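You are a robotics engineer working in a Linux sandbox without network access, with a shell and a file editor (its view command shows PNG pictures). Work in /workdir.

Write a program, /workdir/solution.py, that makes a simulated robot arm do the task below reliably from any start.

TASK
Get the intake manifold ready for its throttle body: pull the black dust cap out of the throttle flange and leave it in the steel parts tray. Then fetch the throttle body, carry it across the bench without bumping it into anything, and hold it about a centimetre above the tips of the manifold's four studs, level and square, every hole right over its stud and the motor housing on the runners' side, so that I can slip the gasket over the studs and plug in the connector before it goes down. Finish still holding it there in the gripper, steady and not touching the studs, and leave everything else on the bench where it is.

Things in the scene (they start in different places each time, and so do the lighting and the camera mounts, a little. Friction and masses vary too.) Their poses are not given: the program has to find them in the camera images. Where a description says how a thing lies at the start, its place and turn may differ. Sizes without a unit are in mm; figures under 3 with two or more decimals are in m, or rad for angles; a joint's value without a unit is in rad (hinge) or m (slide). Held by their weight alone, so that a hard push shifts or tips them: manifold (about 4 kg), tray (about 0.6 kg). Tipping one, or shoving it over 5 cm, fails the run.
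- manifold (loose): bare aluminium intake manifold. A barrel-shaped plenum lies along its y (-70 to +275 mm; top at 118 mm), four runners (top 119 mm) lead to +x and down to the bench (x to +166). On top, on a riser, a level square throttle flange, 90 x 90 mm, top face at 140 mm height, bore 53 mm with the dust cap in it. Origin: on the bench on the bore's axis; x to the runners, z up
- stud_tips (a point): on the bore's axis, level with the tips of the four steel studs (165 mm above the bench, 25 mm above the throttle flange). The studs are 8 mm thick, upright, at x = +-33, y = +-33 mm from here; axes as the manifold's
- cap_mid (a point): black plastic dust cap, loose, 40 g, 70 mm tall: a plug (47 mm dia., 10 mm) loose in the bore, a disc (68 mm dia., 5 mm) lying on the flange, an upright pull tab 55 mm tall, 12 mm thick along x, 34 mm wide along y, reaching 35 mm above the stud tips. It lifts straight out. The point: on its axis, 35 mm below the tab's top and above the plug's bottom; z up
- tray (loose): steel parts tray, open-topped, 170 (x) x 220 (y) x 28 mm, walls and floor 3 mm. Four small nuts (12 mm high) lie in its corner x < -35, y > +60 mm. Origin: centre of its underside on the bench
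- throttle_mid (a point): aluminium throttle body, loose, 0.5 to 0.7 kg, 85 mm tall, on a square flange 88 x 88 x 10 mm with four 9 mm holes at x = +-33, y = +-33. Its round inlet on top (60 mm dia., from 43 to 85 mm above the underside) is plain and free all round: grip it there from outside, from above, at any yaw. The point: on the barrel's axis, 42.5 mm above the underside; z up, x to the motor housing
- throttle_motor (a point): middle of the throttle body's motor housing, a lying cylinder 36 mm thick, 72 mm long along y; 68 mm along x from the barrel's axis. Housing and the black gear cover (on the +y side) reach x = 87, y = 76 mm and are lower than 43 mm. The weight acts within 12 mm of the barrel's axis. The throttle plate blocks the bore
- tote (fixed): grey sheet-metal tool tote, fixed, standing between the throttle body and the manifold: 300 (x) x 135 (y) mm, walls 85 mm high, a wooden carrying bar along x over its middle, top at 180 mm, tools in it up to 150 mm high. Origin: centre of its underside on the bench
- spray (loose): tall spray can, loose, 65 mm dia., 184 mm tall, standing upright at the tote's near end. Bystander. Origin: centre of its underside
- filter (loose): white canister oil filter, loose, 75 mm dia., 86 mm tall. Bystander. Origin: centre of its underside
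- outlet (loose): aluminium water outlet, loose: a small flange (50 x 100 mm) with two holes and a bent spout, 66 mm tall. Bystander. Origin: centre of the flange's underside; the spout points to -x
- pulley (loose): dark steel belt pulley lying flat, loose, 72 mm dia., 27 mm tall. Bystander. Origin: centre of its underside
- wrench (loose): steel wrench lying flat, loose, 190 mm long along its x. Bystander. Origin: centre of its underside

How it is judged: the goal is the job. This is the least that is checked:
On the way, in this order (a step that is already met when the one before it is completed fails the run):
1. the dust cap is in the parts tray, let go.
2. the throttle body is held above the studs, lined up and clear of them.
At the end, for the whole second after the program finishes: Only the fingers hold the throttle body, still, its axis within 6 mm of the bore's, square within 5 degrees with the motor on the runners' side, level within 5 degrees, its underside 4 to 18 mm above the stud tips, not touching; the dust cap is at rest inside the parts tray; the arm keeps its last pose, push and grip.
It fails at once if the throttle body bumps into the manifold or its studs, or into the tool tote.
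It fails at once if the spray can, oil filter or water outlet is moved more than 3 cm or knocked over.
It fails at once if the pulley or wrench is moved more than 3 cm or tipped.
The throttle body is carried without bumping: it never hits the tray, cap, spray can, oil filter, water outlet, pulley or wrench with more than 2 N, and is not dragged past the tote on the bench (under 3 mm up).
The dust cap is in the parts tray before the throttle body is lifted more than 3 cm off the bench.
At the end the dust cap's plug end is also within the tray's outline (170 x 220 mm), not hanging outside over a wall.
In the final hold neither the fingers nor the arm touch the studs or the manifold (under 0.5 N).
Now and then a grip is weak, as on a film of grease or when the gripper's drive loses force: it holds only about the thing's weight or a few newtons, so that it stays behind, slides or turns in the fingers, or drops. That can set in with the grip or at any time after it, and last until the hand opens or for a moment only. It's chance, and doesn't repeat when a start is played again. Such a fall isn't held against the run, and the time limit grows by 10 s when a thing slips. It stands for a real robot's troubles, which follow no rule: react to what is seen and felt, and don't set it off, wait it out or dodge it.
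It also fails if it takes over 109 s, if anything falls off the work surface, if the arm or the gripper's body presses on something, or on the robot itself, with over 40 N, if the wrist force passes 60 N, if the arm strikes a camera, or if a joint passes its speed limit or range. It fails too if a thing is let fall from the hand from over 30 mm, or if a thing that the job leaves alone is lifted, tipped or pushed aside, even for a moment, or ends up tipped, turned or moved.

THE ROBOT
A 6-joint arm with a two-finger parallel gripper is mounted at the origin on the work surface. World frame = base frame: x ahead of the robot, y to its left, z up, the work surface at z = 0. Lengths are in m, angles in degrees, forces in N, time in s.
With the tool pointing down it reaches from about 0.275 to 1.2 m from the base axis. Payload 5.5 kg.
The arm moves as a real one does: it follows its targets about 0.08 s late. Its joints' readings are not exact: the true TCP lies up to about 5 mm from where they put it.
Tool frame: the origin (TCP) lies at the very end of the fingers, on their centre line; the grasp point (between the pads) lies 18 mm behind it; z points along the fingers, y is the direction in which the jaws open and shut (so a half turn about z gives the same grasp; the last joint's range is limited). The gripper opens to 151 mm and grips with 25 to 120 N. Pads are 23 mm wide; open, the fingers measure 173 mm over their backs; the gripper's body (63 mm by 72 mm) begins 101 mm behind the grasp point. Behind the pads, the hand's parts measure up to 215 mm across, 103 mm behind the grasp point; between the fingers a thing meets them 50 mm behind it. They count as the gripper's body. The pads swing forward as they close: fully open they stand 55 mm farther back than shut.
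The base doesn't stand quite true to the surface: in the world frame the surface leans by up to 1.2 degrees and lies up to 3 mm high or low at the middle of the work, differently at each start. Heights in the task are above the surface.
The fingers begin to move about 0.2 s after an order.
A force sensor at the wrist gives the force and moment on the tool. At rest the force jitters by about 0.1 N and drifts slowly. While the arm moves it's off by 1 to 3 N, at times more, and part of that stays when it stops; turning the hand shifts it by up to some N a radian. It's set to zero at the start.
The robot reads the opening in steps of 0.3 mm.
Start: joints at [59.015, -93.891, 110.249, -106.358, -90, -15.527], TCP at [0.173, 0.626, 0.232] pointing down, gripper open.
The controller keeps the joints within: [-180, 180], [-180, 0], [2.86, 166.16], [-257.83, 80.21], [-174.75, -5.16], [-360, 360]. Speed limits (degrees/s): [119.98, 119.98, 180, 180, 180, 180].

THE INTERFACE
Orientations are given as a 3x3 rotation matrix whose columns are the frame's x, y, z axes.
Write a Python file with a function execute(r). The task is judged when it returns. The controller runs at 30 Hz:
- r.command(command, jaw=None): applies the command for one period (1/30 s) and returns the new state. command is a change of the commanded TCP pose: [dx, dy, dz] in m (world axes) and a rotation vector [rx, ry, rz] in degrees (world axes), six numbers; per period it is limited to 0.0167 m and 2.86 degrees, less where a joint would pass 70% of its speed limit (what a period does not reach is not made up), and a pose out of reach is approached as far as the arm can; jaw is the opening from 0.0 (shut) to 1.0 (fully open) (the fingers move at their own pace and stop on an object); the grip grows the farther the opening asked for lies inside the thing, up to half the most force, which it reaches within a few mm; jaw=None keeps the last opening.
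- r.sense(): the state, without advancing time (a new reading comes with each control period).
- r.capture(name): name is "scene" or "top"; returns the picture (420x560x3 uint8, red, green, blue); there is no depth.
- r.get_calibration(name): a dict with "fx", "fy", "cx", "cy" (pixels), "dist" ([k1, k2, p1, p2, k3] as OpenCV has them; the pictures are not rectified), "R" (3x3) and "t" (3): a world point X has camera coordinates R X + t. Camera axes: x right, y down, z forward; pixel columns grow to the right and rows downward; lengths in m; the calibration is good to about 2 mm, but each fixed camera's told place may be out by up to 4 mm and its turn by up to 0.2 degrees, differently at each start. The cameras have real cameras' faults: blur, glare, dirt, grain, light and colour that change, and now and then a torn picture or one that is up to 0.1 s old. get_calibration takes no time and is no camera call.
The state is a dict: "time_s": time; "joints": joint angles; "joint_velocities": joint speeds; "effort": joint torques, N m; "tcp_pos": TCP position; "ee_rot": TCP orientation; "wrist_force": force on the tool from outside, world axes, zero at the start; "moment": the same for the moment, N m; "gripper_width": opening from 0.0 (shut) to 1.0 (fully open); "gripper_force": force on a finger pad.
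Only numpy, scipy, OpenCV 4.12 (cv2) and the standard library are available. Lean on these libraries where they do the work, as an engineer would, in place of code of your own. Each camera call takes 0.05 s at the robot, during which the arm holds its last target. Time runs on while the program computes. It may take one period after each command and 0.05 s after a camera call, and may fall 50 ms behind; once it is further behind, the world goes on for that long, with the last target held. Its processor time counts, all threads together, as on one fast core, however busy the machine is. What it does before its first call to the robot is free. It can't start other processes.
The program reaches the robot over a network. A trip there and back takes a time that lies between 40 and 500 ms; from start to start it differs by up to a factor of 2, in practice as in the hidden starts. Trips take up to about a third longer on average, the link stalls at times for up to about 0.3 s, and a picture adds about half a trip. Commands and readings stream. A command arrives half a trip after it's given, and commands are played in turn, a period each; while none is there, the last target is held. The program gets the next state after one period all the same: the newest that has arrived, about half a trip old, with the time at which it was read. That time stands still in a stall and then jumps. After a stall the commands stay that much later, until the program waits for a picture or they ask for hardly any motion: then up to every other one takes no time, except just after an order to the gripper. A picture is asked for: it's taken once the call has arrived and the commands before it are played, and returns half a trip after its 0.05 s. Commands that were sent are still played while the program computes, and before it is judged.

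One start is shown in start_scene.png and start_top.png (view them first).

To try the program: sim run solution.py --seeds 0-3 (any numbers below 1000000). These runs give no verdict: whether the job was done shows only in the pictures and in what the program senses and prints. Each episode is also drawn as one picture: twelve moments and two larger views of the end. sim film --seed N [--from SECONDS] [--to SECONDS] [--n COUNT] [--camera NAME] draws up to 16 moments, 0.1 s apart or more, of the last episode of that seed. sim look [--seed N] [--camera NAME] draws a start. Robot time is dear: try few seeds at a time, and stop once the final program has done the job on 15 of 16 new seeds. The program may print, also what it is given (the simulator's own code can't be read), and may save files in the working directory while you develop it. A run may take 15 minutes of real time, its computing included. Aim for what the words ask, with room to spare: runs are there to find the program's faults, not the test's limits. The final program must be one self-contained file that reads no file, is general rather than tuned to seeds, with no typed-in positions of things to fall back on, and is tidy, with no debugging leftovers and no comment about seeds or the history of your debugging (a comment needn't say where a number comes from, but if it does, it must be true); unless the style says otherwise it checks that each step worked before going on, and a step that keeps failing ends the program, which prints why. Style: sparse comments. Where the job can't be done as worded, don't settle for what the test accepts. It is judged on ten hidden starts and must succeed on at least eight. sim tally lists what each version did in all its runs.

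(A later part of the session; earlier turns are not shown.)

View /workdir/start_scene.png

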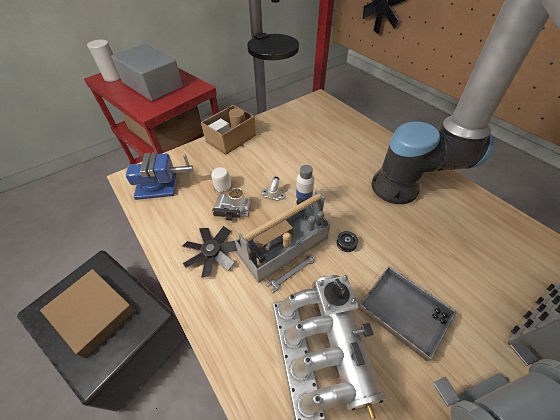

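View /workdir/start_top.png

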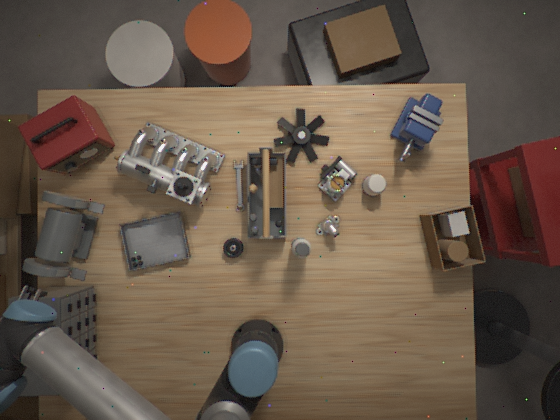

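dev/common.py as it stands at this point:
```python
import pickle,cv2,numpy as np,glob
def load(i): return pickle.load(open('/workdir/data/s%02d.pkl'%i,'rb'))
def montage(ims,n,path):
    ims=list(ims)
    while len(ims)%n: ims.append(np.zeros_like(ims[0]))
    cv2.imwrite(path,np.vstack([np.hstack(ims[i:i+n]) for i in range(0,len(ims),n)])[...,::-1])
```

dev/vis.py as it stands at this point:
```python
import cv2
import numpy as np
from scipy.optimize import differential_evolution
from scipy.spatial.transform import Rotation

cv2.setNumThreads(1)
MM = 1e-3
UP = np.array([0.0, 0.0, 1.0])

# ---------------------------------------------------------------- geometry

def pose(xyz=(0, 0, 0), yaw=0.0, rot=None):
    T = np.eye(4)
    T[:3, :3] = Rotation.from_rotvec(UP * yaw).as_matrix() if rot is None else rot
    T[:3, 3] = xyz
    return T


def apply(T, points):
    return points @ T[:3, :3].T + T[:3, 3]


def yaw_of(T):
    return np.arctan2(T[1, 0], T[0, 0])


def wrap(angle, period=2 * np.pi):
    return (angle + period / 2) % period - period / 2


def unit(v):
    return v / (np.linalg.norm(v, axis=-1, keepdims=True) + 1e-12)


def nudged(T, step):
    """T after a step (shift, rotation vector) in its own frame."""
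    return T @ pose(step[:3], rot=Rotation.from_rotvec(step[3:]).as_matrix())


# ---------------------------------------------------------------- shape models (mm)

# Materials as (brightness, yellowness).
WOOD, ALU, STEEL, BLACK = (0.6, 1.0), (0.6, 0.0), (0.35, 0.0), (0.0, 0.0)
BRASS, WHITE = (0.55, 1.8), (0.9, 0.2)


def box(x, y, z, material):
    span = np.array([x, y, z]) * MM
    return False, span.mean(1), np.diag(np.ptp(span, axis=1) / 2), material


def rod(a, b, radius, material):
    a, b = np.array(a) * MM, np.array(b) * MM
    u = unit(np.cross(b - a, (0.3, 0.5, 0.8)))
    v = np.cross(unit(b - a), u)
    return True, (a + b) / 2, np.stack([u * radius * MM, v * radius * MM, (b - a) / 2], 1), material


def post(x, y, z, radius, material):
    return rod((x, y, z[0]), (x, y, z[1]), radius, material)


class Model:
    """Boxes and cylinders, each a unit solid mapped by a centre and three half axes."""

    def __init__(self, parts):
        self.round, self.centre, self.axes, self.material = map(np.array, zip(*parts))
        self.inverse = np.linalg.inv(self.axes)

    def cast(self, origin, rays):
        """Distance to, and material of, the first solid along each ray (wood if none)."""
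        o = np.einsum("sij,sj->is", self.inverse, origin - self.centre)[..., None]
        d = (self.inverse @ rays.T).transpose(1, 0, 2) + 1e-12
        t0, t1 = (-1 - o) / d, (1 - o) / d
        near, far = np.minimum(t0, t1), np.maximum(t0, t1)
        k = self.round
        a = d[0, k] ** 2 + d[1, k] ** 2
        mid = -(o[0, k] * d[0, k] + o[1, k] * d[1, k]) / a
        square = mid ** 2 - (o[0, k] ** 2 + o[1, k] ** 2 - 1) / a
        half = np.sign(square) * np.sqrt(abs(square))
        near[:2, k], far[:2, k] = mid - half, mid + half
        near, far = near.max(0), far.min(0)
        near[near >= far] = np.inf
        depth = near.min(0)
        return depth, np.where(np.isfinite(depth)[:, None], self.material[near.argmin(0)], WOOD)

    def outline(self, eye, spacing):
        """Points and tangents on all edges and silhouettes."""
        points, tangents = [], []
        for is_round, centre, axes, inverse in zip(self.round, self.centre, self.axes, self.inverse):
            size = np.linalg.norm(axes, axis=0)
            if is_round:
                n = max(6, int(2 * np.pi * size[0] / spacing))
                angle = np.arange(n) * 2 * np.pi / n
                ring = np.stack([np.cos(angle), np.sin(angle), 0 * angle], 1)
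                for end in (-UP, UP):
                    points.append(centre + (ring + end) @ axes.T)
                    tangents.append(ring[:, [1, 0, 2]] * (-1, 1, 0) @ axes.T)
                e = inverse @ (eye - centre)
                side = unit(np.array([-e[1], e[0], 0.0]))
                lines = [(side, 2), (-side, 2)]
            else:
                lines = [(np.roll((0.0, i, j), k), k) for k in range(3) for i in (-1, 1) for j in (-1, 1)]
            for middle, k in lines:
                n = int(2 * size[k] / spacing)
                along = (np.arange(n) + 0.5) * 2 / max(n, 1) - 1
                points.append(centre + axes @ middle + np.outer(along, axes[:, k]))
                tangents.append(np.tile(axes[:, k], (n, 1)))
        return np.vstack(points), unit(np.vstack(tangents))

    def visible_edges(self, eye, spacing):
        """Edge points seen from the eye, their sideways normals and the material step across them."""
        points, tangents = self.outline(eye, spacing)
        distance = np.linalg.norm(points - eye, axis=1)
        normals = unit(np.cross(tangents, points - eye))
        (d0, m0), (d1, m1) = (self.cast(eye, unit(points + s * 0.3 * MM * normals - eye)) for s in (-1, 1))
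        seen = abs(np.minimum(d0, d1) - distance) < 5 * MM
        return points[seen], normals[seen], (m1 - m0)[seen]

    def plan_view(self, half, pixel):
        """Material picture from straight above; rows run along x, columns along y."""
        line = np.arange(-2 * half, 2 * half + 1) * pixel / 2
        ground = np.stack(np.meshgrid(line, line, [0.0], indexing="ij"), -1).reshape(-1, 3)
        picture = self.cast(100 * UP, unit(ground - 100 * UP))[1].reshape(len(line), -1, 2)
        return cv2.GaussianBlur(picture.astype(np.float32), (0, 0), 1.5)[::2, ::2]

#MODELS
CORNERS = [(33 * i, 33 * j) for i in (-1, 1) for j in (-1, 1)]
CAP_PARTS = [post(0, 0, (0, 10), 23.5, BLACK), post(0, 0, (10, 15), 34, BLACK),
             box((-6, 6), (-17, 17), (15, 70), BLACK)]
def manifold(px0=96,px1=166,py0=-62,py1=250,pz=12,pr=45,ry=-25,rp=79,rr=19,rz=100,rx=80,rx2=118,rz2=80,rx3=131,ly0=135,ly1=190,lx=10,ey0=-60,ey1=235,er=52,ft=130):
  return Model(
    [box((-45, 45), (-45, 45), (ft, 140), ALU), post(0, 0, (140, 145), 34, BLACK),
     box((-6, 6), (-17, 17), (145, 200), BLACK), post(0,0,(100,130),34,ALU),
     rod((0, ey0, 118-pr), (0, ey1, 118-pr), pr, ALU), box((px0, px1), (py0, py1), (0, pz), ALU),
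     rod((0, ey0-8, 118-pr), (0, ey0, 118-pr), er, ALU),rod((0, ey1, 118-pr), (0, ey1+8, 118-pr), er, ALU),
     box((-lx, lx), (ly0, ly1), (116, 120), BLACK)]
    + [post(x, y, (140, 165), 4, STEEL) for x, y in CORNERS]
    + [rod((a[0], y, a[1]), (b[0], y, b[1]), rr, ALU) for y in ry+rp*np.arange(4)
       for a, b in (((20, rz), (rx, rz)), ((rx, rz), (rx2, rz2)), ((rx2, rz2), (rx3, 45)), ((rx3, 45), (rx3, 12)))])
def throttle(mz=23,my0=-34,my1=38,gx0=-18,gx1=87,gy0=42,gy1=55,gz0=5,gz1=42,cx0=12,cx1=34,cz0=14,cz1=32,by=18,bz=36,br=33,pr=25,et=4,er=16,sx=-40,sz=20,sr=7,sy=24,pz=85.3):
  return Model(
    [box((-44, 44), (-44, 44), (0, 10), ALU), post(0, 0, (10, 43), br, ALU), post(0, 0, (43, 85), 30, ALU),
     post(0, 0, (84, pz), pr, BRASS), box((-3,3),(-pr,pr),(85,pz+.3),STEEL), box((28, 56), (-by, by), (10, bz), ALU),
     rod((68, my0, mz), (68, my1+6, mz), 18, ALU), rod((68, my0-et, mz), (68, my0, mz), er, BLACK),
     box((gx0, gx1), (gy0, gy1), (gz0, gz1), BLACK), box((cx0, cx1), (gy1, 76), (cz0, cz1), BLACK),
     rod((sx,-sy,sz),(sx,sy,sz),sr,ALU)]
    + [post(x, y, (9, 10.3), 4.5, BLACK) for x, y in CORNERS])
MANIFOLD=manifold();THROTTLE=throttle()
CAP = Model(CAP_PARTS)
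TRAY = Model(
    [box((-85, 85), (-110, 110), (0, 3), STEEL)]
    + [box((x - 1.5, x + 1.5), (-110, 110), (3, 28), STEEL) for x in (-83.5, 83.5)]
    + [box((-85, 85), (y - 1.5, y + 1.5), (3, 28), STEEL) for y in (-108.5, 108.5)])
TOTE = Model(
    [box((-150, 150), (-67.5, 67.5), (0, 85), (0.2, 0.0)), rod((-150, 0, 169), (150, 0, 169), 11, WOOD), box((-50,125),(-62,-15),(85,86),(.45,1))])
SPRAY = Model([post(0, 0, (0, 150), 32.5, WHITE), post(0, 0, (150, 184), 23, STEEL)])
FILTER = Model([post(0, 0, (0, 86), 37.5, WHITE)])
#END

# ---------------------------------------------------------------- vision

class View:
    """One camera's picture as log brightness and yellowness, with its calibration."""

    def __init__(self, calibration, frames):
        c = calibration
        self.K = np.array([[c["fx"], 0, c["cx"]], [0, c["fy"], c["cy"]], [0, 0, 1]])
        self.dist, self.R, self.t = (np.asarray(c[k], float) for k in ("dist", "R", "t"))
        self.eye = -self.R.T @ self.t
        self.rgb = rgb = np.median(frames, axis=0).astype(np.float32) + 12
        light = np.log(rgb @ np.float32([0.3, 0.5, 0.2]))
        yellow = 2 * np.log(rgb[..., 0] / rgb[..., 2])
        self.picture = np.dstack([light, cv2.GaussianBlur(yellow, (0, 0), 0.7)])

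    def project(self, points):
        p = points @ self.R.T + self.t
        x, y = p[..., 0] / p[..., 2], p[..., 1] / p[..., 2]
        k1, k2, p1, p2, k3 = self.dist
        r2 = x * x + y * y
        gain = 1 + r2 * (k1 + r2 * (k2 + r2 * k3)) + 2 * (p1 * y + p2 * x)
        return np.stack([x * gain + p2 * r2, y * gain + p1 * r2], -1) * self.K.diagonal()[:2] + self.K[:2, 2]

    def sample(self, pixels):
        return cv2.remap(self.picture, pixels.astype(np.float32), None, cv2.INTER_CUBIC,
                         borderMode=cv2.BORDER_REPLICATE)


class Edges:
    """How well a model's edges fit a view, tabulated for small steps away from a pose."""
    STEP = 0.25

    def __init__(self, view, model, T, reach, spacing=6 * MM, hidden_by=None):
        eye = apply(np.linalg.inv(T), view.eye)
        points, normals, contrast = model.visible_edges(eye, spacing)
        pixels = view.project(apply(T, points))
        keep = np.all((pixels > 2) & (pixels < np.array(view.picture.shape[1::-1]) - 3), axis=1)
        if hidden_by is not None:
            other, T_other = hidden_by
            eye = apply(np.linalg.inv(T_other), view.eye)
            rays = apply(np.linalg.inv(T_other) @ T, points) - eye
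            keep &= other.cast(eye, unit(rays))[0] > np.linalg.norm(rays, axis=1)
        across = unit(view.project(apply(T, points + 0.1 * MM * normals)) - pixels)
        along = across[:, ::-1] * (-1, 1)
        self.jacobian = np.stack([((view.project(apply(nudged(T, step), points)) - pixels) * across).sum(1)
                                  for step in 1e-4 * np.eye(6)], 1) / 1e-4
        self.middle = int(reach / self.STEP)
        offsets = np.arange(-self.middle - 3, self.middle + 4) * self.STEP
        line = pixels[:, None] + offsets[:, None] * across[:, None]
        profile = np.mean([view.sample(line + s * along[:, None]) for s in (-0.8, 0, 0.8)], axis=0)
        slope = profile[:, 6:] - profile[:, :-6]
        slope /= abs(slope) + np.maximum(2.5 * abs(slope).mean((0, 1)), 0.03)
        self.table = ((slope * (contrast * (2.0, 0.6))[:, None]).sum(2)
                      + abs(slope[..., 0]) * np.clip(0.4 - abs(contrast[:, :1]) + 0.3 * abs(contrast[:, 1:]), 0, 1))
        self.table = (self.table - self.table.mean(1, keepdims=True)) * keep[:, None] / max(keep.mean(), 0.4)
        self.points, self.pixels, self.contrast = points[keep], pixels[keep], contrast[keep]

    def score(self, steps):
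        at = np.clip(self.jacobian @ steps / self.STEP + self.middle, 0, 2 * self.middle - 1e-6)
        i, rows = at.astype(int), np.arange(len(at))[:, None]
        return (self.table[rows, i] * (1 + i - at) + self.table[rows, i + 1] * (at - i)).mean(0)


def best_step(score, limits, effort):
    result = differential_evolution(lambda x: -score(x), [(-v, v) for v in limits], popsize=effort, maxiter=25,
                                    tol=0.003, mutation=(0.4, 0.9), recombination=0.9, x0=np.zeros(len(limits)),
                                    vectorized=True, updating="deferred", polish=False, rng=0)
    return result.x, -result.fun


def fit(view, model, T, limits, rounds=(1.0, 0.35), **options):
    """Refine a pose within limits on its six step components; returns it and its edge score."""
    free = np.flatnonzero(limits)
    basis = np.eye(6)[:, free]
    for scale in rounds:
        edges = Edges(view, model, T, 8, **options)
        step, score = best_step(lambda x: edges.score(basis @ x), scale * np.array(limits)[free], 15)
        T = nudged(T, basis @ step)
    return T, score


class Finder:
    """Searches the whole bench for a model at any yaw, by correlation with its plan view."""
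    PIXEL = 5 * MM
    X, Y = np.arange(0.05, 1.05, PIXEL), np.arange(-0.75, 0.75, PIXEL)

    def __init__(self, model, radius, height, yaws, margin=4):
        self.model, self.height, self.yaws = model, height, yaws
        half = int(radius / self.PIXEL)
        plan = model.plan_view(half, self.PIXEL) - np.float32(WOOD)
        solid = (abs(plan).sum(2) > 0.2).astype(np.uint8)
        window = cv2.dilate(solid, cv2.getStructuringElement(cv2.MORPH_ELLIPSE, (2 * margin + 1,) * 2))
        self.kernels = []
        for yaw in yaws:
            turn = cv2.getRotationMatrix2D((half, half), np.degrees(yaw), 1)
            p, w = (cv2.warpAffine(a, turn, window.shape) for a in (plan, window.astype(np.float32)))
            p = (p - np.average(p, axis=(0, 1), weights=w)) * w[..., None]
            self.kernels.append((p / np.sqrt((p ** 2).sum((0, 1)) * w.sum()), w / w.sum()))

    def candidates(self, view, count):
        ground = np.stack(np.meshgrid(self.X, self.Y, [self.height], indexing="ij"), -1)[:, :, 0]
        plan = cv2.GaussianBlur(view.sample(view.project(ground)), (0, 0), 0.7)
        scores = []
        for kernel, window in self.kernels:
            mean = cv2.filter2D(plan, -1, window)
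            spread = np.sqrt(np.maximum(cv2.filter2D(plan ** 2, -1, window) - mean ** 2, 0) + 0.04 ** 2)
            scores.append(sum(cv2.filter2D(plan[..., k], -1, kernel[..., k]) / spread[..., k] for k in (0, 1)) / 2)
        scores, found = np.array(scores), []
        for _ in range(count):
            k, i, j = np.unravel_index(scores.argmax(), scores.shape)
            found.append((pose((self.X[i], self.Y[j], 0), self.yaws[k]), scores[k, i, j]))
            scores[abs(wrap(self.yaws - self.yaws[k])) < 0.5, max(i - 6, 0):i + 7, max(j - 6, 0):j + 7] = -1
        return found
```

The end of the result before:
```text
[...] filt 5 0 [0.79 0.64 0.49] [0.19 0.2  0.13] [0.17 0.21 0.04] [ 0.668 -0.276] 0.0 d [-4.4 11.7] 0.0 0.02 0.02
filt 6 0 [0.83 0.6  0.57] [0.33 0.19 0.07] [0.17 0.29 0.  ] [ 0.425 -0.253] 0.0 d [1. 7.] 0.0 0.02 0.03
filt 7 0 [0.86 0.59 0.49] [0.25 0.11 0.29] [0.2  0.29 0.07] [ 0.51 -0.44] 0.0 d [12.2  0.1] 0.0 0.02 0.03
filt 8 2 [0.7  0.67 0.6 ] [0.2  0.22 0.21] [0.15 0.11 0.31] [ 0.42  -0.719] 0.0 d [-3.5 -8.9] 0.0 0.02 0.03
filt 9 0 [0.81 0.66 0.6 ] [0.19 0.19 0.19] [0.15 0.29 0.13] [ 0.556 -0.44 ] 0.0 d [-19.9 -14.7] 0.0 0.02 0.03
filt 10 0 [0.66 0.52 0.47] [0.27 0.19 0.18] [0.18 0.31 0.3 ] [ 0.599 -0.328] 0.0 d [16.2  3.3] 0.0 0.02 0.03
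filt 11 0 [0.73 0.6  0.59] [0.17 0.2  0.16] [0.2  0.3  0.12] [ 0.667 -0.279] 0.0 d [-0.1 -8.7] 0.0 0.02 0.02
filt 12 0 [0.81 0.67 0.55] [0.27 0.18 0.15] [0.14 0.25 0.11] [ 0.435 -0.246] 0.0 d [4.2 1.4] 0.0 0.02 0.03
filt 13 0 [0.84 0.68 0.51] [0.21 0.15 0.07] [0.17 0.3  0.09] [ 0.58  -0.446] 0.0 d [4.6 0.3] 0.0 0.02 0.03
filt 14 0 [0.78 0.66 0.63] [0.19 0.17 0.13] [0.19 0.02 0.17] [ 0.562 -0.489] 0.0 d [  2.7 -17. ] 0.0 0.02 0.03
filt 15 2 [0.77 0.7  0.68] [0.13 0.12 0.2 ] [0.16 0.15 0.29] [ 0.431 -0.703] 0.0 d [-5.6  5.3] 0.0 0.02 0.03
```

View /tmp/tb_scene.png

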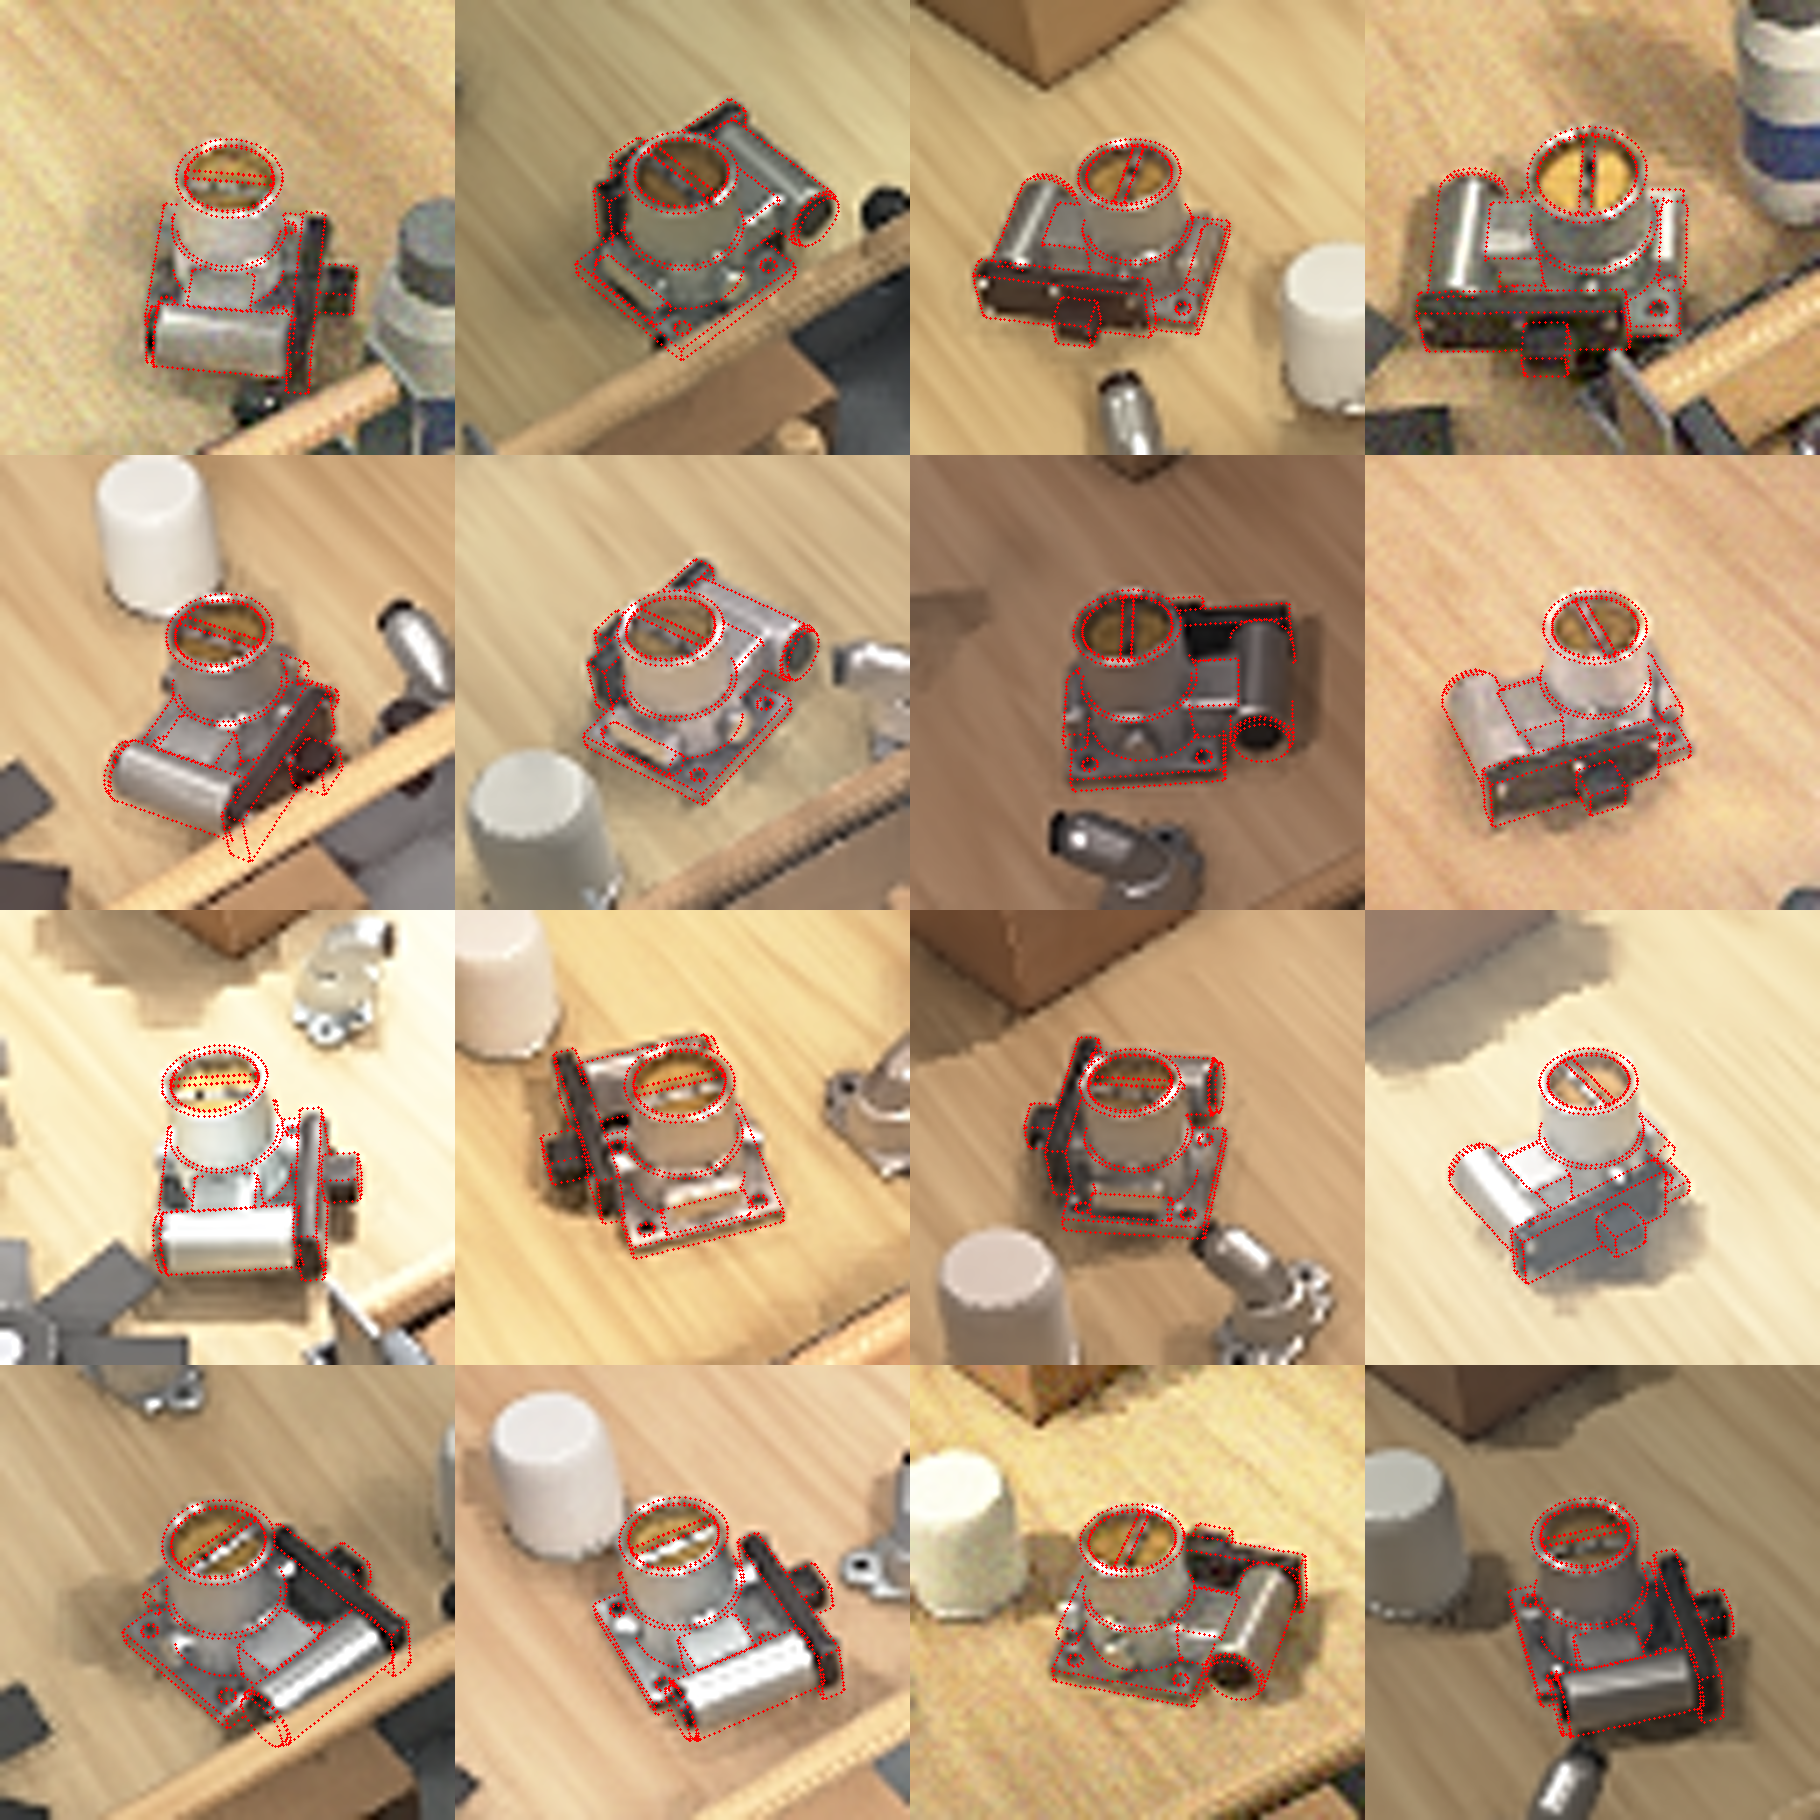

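```bash
cd /workdir; cat > dev/cal.py <<'E'
import sys,time,inspect; sys.path.insert(0,'/workdir/dev')
from common import *
from vis import *
n=sys.argv[1];mk=dict(man=manifold,tb=throttle)[n]
res=pickle.load(open('/tmp/res.pkl','rb'))
P={k:float(v.default) for k,v in inspect.signature(mk).parameters.items()}
O=[]
for i in range(16):
    d=load(i)
    for j,k in enumerate(('top','scene')): O.append([View(d['cal'][k],d[k]),res[n,i][j]])
def sc(P):
    m=mk(**P);t=0
    for v,T in O:
        e=Edges(v,m,T,3,spacing=.004);t+=e.score(np.zeros((6,1)))[0]*len(e.points)
    return t/len(O)
for step in (3,2,1.5,1,1,.5):
    m=mk(**P)
    for o in O:o[1]=fit(o[0],m,o[1],[.004,.004,0,0,0,.04],spacing=.004)[0]
    b=sc(P)
    for k in P:
        if k=='pz' and n=='tb':continue
        for s in(step,-step):
            ok=False
            for _ in range(3):
                Q=dict(P);Q[k]+=s*(.3 if k=='rp' else 1);c=sc(Q)
                if c>b+.02:b,P,ok=c,Q,True
                else:break
            if ok:break
    dy=[np.degrees(wrap(yaw_of(O[2*i+1][1])-yaw_of(O[2*i][1]))) for i in range(16)]
    print(step,round(b,2),np.mean(dy),np.std(dy),','.join('%s=%g'%x for x in P.items()),flush=True)
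E
export OPENBLAS_NUM_THREADS=1; python3 dev/cal.py man >/tmp/man.txt & python3 dev/cal.py tb; wait; cat /tmp/man.txt
```

View /tmp/man_scene.png

```text
3 113.58 -0.13267016851070493 0.8884190134446741 mz=23,my0=-31,my1=32,gx0=-15,gx1=87,gy0=42,gy1=55,gz0=5,gz1=42,cx0=9,cx1=34,cz0=14,cz1=26,by=18,bz=42,br=33,pr=25,et=7,er=16,sx=-40,sz=20,sr=7,sy=18,pz=85.3
2 117.66 0.2524462051216824 0.6168953020729313 mz=25,my0=-31,my1=36,gx0=-17,gx1=87,gy0=42,gy1=55,gz0=9,gz1=42,cx0=9,cx1=34,cz0=14,cz1=26,by=18,bz=42,br=33,pr=25,et=5,er=16,sx=-40,sz=26,sr=7,sy=20,pz=85.3
1.5 119.47 0.3238439851703156 0.6116286003059532 mz=25,my0=-31,my1=36,gx0=-17,gx1=85.5,gy0=42,gy1=55,gz0=9,gz1=42,cx0=9,cx1=34,cz0=14,cz1=27.5,by=18,bz=42,br=33,pr=25,et=5,er=16,sx=-40,sz=29,sr=7,sy=20,pz=85.3
1 120.29 0.3038742489030506 0.7174673103060311 mz=25,my0=-31,my1=36,gx0=-16,gx1=85.5,gy0=42,gy1=55,gz0=10,gz1=42,cx0=9,cx1=33,cz0=15,cz1=27.5,by=18,bz=42,br=33,pr=25,et=5,er=17,sx=-39,sz=30,sr=7,sy=20,pz=85.3
1 120.34 0.3038742489030506 0.7174673103060311 mz=25,my0=-31,my1=36,gx0=-16,gx1=85.5,gy0=42,gy1=55,gz0=10,gz1=42,cx0=9,cx1=33,cz0=15,cz1=27.5,by=18,bz=42,br=33,pr=25,et=4,er=17,sx=-39,sz=30,sr=7,sy=20,pz=85.3
0.5 120.87 0.20031582911796625 0.6482052922131062 mz=24.5,my0=-31,my1=36,gx0=-16.5,gx1=85,gy0=42,gy1=55.5,gz0=10,gz1=42,cx0=9,cx1=33,cz0=15.5,cz1=27.5,by=18,bz=42,br=33,pr=25,et=4.5,er=17,sx=-39,sz=30,sr=6.5,sy=20,pz=85.3
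3 133.25 0.7482066403963856 0.6426472627431254 px0=96,px1=166,py0=-62,py1=247,pz=12,pr=39,ry=-25,rp=79,rr=22,rz=100,rx=80,rx2=115,rz2=86,rx3=128,ly0=129,ly1=193,lx=10,ey0=-54,ey1=235,er=46,ft=127
2 140.98 0.9486844328767916 0.641093859685572 px0=96,px1=166,py0=-62,py1=247,pz=12,pr=39,ry=-25,rp=79.6,rr=20,rz=100,rx=80,rx2=115,rz2=90,rx3=128,ly0=129,ly1=193,lx=10,ey0=-56,ey1=235,er=46,ft=127
1.5 142.8 0.9510938224822701 0.5890739099622231 px0=96,px1=166,py0=-62,py1=247,pz=12,pr=39,ry=-25,rp=79.6,rr=20,rz=100,rx=80,rx2=115,rz2=90,rx3=128,ly0=129,ly1=193,lx=10,ey0=-56,ey1=235,er=46,ft=127
1 145.23 0.9510938224822701 0.5890739099622231 px0=96,px1=165,py0=-62,py1=247,pz=12,pr=39,ry=-25,rp=79.6,rr=21,rz=100,rx=80,rx2=115,rz2=87,rx3=128,ly0=129,ly1=193,lx=10,ey0=-56,ey1=236,er=46,ft=128
1 147.24 0.8427901188014081 0.7049086778448508 px0=96,px1=165,py0=-62,py1=247,pz=13,pr=40,ry=-25,rp=79.6,rr=21,rz=100,rx=81,rx2=115,rz2=87,rx3=128,ly0=129,ly1=193,lx=9,ey0=-56,ey1=236,er=46,ft=128
0.5 147.54 0.8846116768265546 0.7370761905239068 px0=96,px1=165,py0=-62,py1=247,pz=13,pr=40,ry=-25,rp=79.6,rr=21,rz=100,rx=81,rx2=115,rz2=87,rx3=128,ly0=129,ly1=193,lx=9,ey0=-56,ey1=236,er=46,ft=128
```

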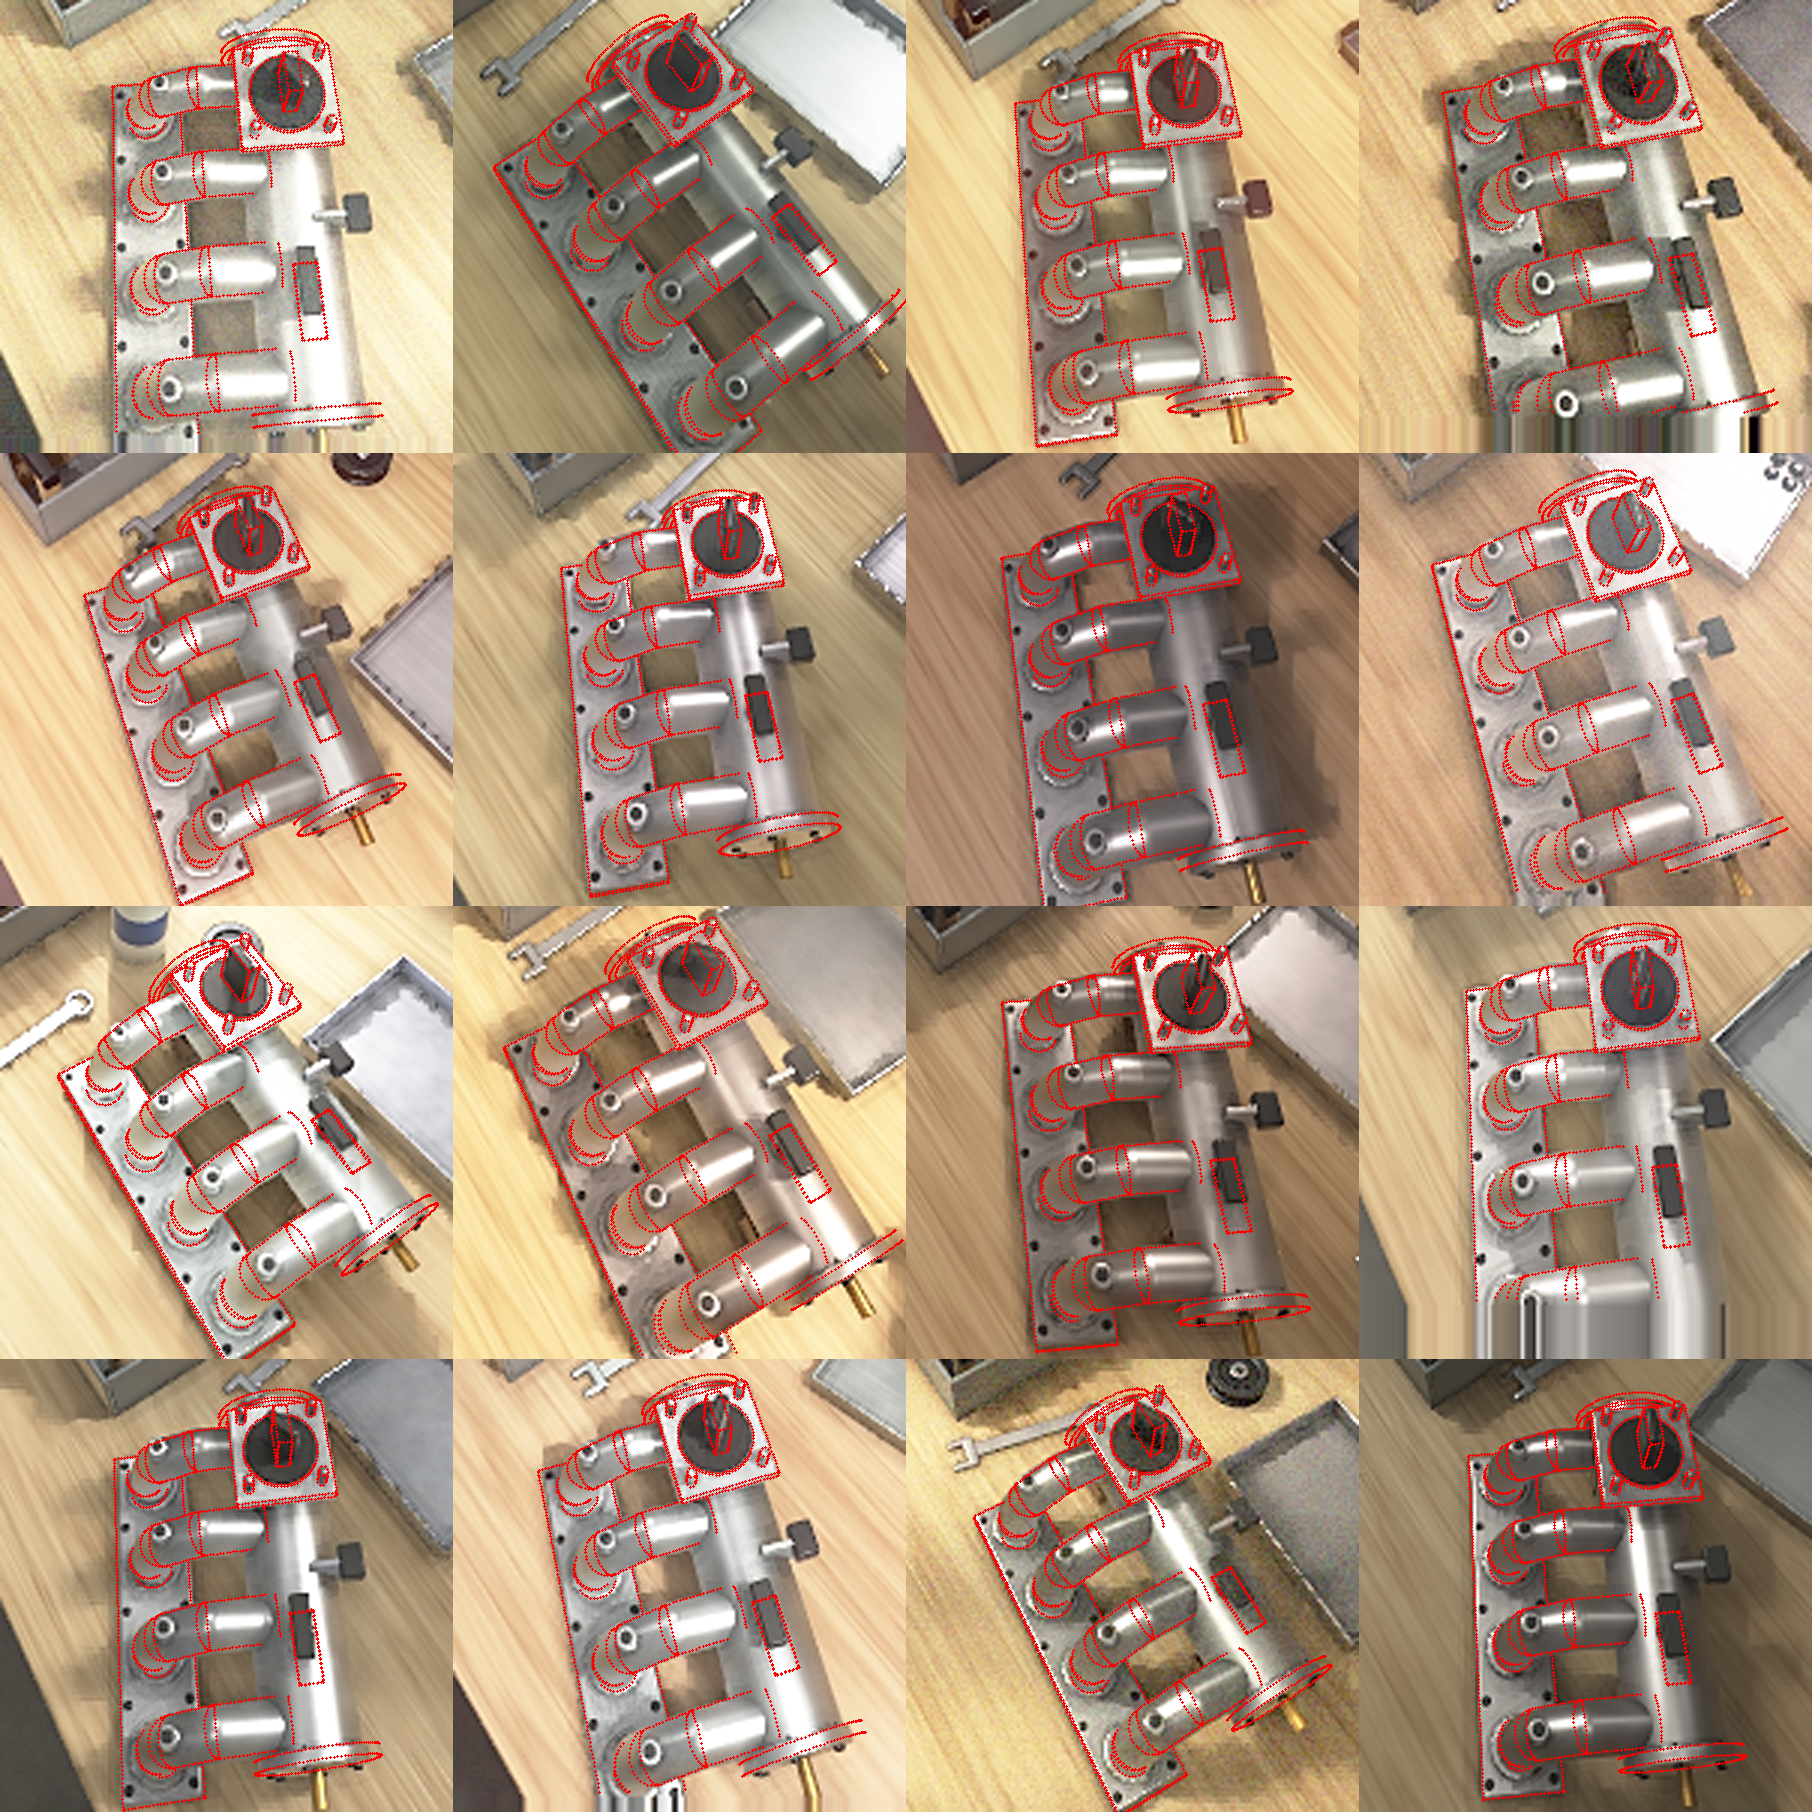

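```bash
cd /workdir; python3 - <<'E'
s=open('dev/vis.py').read()
s=s.replace("s * 0.3 * MM * normals","s * 0.1 * MM * normals")
s=s.replace("px0=96,px1=166,py0=-62,py1=250,pz=12,pr=45,ry=-25,rp=79,rr=19,rz=100,rx=80,rx2=118,rz2=80,rx3=131,ly0=135,ly1=190,lx=10,ey0=-60,ey1=235,er=52,ft=130","px0=96,px1=165,py0=-62,py1=247,pz=13,pr=40,ry=-25,rp=79.6,rr=20,rz=100,rx=81,rx2=115,rz2=87,rx3=128,ly0=122,ly1=174,lx=10,ey0=-56,ey1=236,er=46,ft=128,sx0=-70,sx1=-48,sy0=85,sy1=111,sz0=90,sz1=108,pc=75")
s=s.replace("118-pr","pc").replace("(116, 120), BLACK)]","(112, 118), BLACK),box((sx0,sx1),(sy0,sy1),(sz0,sz1),BLACK)]")
s=s.replace("mz=23,my0=-34,my1=38,gx0=-18,gx1=87,gy0=42,gy1=55,gz0=5,gz1=42,cx0=12,cx1=34,cz0=14,cz1=32,by=18,bz=36,br=33,pr=25,et=4,er=16,sx=-40,sz=20,sr=7,sy=24","mz=24.5,my0=-31,my1=36,gx0=-16.5,gx1=85,gy0=42,gy1=55.5,gz0=10,gz1=42,cx0=9,cx1=33,cz0=15.5,cz1=27.5,by=18,bz=42,br=33,pr=25,et=4.5,er=17,sx=-39,sz=30,sr=6.5,sy=20")
s=s.replace("box((-3,3),(-pr,pr),(85,pz+.3),STEEL), ","")
open('dev/vis.py','w').write(s)
E
export OPENBLAS_NUM_THREADS=1; python3 dev/cal.py man >/tmp/man.txt &
cat > dev/arm0.py <<'E'

import pickle,time
def down(yaw):
    c, s = np.cos(yaw), np.sin(yaw)
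    return np.array([[c, s, 0], [s, -c, 0], [0, 0, -1.0]])
class Arm:
    def __init__(s,r):
        s.r=r;s.s=r.sense();s.p=s.s['tcp_pos'].copy();s.R=s.s['ee_rot'].copy();s.log=[];s.tag='';s.pics=[]
    def step(s,p=None,R=None,jaw=None):
        p=s.p if p is None else p;R=s.R if R is None else R
        s.s=s.r.command(np.r_[p-s.p,Rotation.from_matrix(R@s.R.T).as_rotvec(degrees=True)],jaw)
        s.p,s.R=np.array(p),R;s.log.append(dict(s.s,cmd=s.p,tag=s.tag))
    def wait(s,t,jaw=None):
        for _ in range(int(t*30)):s.step(jaw=jaw)
    def move(s,p,R=None,v=.25,jaw=None):
        p0,R0=s.p,s.R;w=Rotation.from_matrix((R0 if R is None else R)@R0.T).as_rotvec();d=np.linalg.norm(p-p0)
        n=int(30*max(1.57*d/v,1.57*np.linalg.norm(w)/1.1,np.sqrt(5*d/1.0)))+1
        for i in range(1,n+1):
            u=.5-.5*np.cos(np.pi*i/n);s.step(p0+u*(p-p0),Rotation.from_rotvec(u*w).as_matrix()@R0,jaw)
    def probe(s,d,dist,v=.006,lead=.0015,thr=4):
        s.wait(.7);f0=np.mean([l['wrist_force'] for l in s.log[-5:]],0);p0=s.p.copy();q0=s.s['tcp_pos']
        while (s.p-p0)@d<dist:
            if -(s.s['wrist_force']-f0)@d>thr:break
            ahead=((s.p-p0)-(s.s['tcp_pos']-q0))@d
            s.step(s.p+d*np.clip(lead-ahead,0,v/30))
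        q=s.s['tcp_pos'];s.move(s.p-d*.004);print(s.tag,q,s.s['time_s']);return q
    def snap(s,tag):
        s.wait(.4);s.pics.append((tag,s.r.capture('top'),s.r.capture('scene'),s.r.sense()))
FM=Finder(MANIFOLD,.33,.10,np.radians(np.arange(0,360,8)));FT=Finder(THROTTLE,.13,.04,np.radians(np.arange(0,360,12)))
def execute(r):
    a=Arm(r);cal={n:r.get_calibration(n) for n in('top','scene')}
    try:
        V={n:View(cal[n],[r.capture(n) for _ in range(3)]) for n in cal}
        M=fit(V['top'],MANIFOLD,FM.candidates(V['top'],1)[0][0],[.016,.016,0,0,0,.16])[0];B=fit(V['top'],THROTTLE,FT.candidates(V['top'],1)[0][0],[.016,.016,0,0,0,.16])[0]
        print(M[:3,3],yaw_of(M),B[:3,3],yaw_of(B),r.sense()['time_s'])
        at=lambda x,y,z:apply(M,np.array([x,y,z])*MM)
        a.tag='go';a.move(a.p+UP*.1);a.move(at(0,0,260),down(yaw_of(M)+np.pi/2),jaw=0);a.snap('above')
        a.move(at(0,0,213));a.tag='pz';q=a.probe(-UP,.03);M[2,3]=q[2]-.2;a.tag='go'
        a.move(at(0,0,215));a.move(at(-69,0,215));a.move(at(-69,0,134),v=.1);a.tag='px';q=a.probe(M[:3,0],.025);print(apply(np.linalg.inv(M),q));a.tag='go';a.snap('px')
        a.move(at(-72,0,134));a.move(at(-72,69,134));a.move(at(0,69,134));a.tag='py';q=a.probe(-M[:3,1],.025);print(apply(np.linalg.inv(M),q));a.tag='go'
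        a.move(at(0,69,134));a.move(at(69,69,134));a.move(at(69,0,134));a.tag='px2';q=a.probe(-M[:3,0],.025);print(apply(np.linalg.inv(M),q));a.tag='go'
        a.move(at(69,0,134));a.move(at(69,-69,134));a.move(at(0,-69,134));a.tag='py2';q=a.probe(M[:3,1],.025);print(apply(np.linalg.inv(M),q));a.tag='go'
        a.move(at(0,-69,134));a.move(at(0,-69,300));a.snap('up')
        a.move(np.array([.68,.25,.45]),jaw=.4);a.wait(1);a.snap('close');a.move(a.p,down(.8-np.pi/2+np.pi));a.snap('close2');a.move(a.p,down(.8));a.snap('close3');a.tag='jaw';a.wait(2,0);a.snap('close4');a.wait(2,1);a.snap('close5')
    finally:
        pickle.dump(dict(cal=cal,log=a.log,pics=a.pics),open('data/e0.pkl','wb'))
E
cat dev/vis.py dev/arm0.py > dev/e0.py; sim run dev/e0.py --seeds 0; wait; tail -1 /tmp/man.txt
```

```text
seed 0: ran (51.56 s, 1.56 s of it while the program computed)
  peaks (forces smoothed over 0.04 s; joint_speed as a share of its limit): {'wrist_N': 13.33, 'joint_speed': 0.35}
  printed:
    [0.64062518 0.24388727 0.        ] -0.5476247103713237 [ 0.4152196  -0.23272714  0.        ] 0.8244239667026356 3.0667
    pz [0.64073065 0.24390164 0.20364304] 11.8333
    px [0.59097385 0.27416563 0.13758323] 17.1
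    [-5.81552607e-02 -9.39596161e-07  1.33940191e-01]
    py [0.66565708 0.28496509 0.13770645] 24.2417
    [-1.62838828e-05  4.81038729e-02  1.34063411e-01]
    px2 [0.68580449 0.21632326 0.13768983] 30.0
    [ 5.29239469e-02 -1.00546458e-05  1.34046791e-01]
    py2 [0.6058742  0.18690834 0.13759562] 33.0083
    [-2.43618717e-06 -6.67400095e-02  1.33952577e-01]
seed 0 drawn, picture: /workdir/pics/film_17_0.png
1 run
0.5 169.49 0.7267666879874919 0.3690303063749659 px0=95,px1=165,py0=-60,py1=248,pz=13.5,pr=43,ry=-25,rp=79.6,rr=21,rz=100,rx=81,rx2=114,rz2=85.5,rx3=127.5,ly0=120,ly1=172,lx=10,ey0=-56.5,ey1=235.5,er=46,ft=128,sx0=-60,sx1=-41.5,sy0=84.5,sy1=113,sz0=104.5,sz1=124.5,pc=75
```

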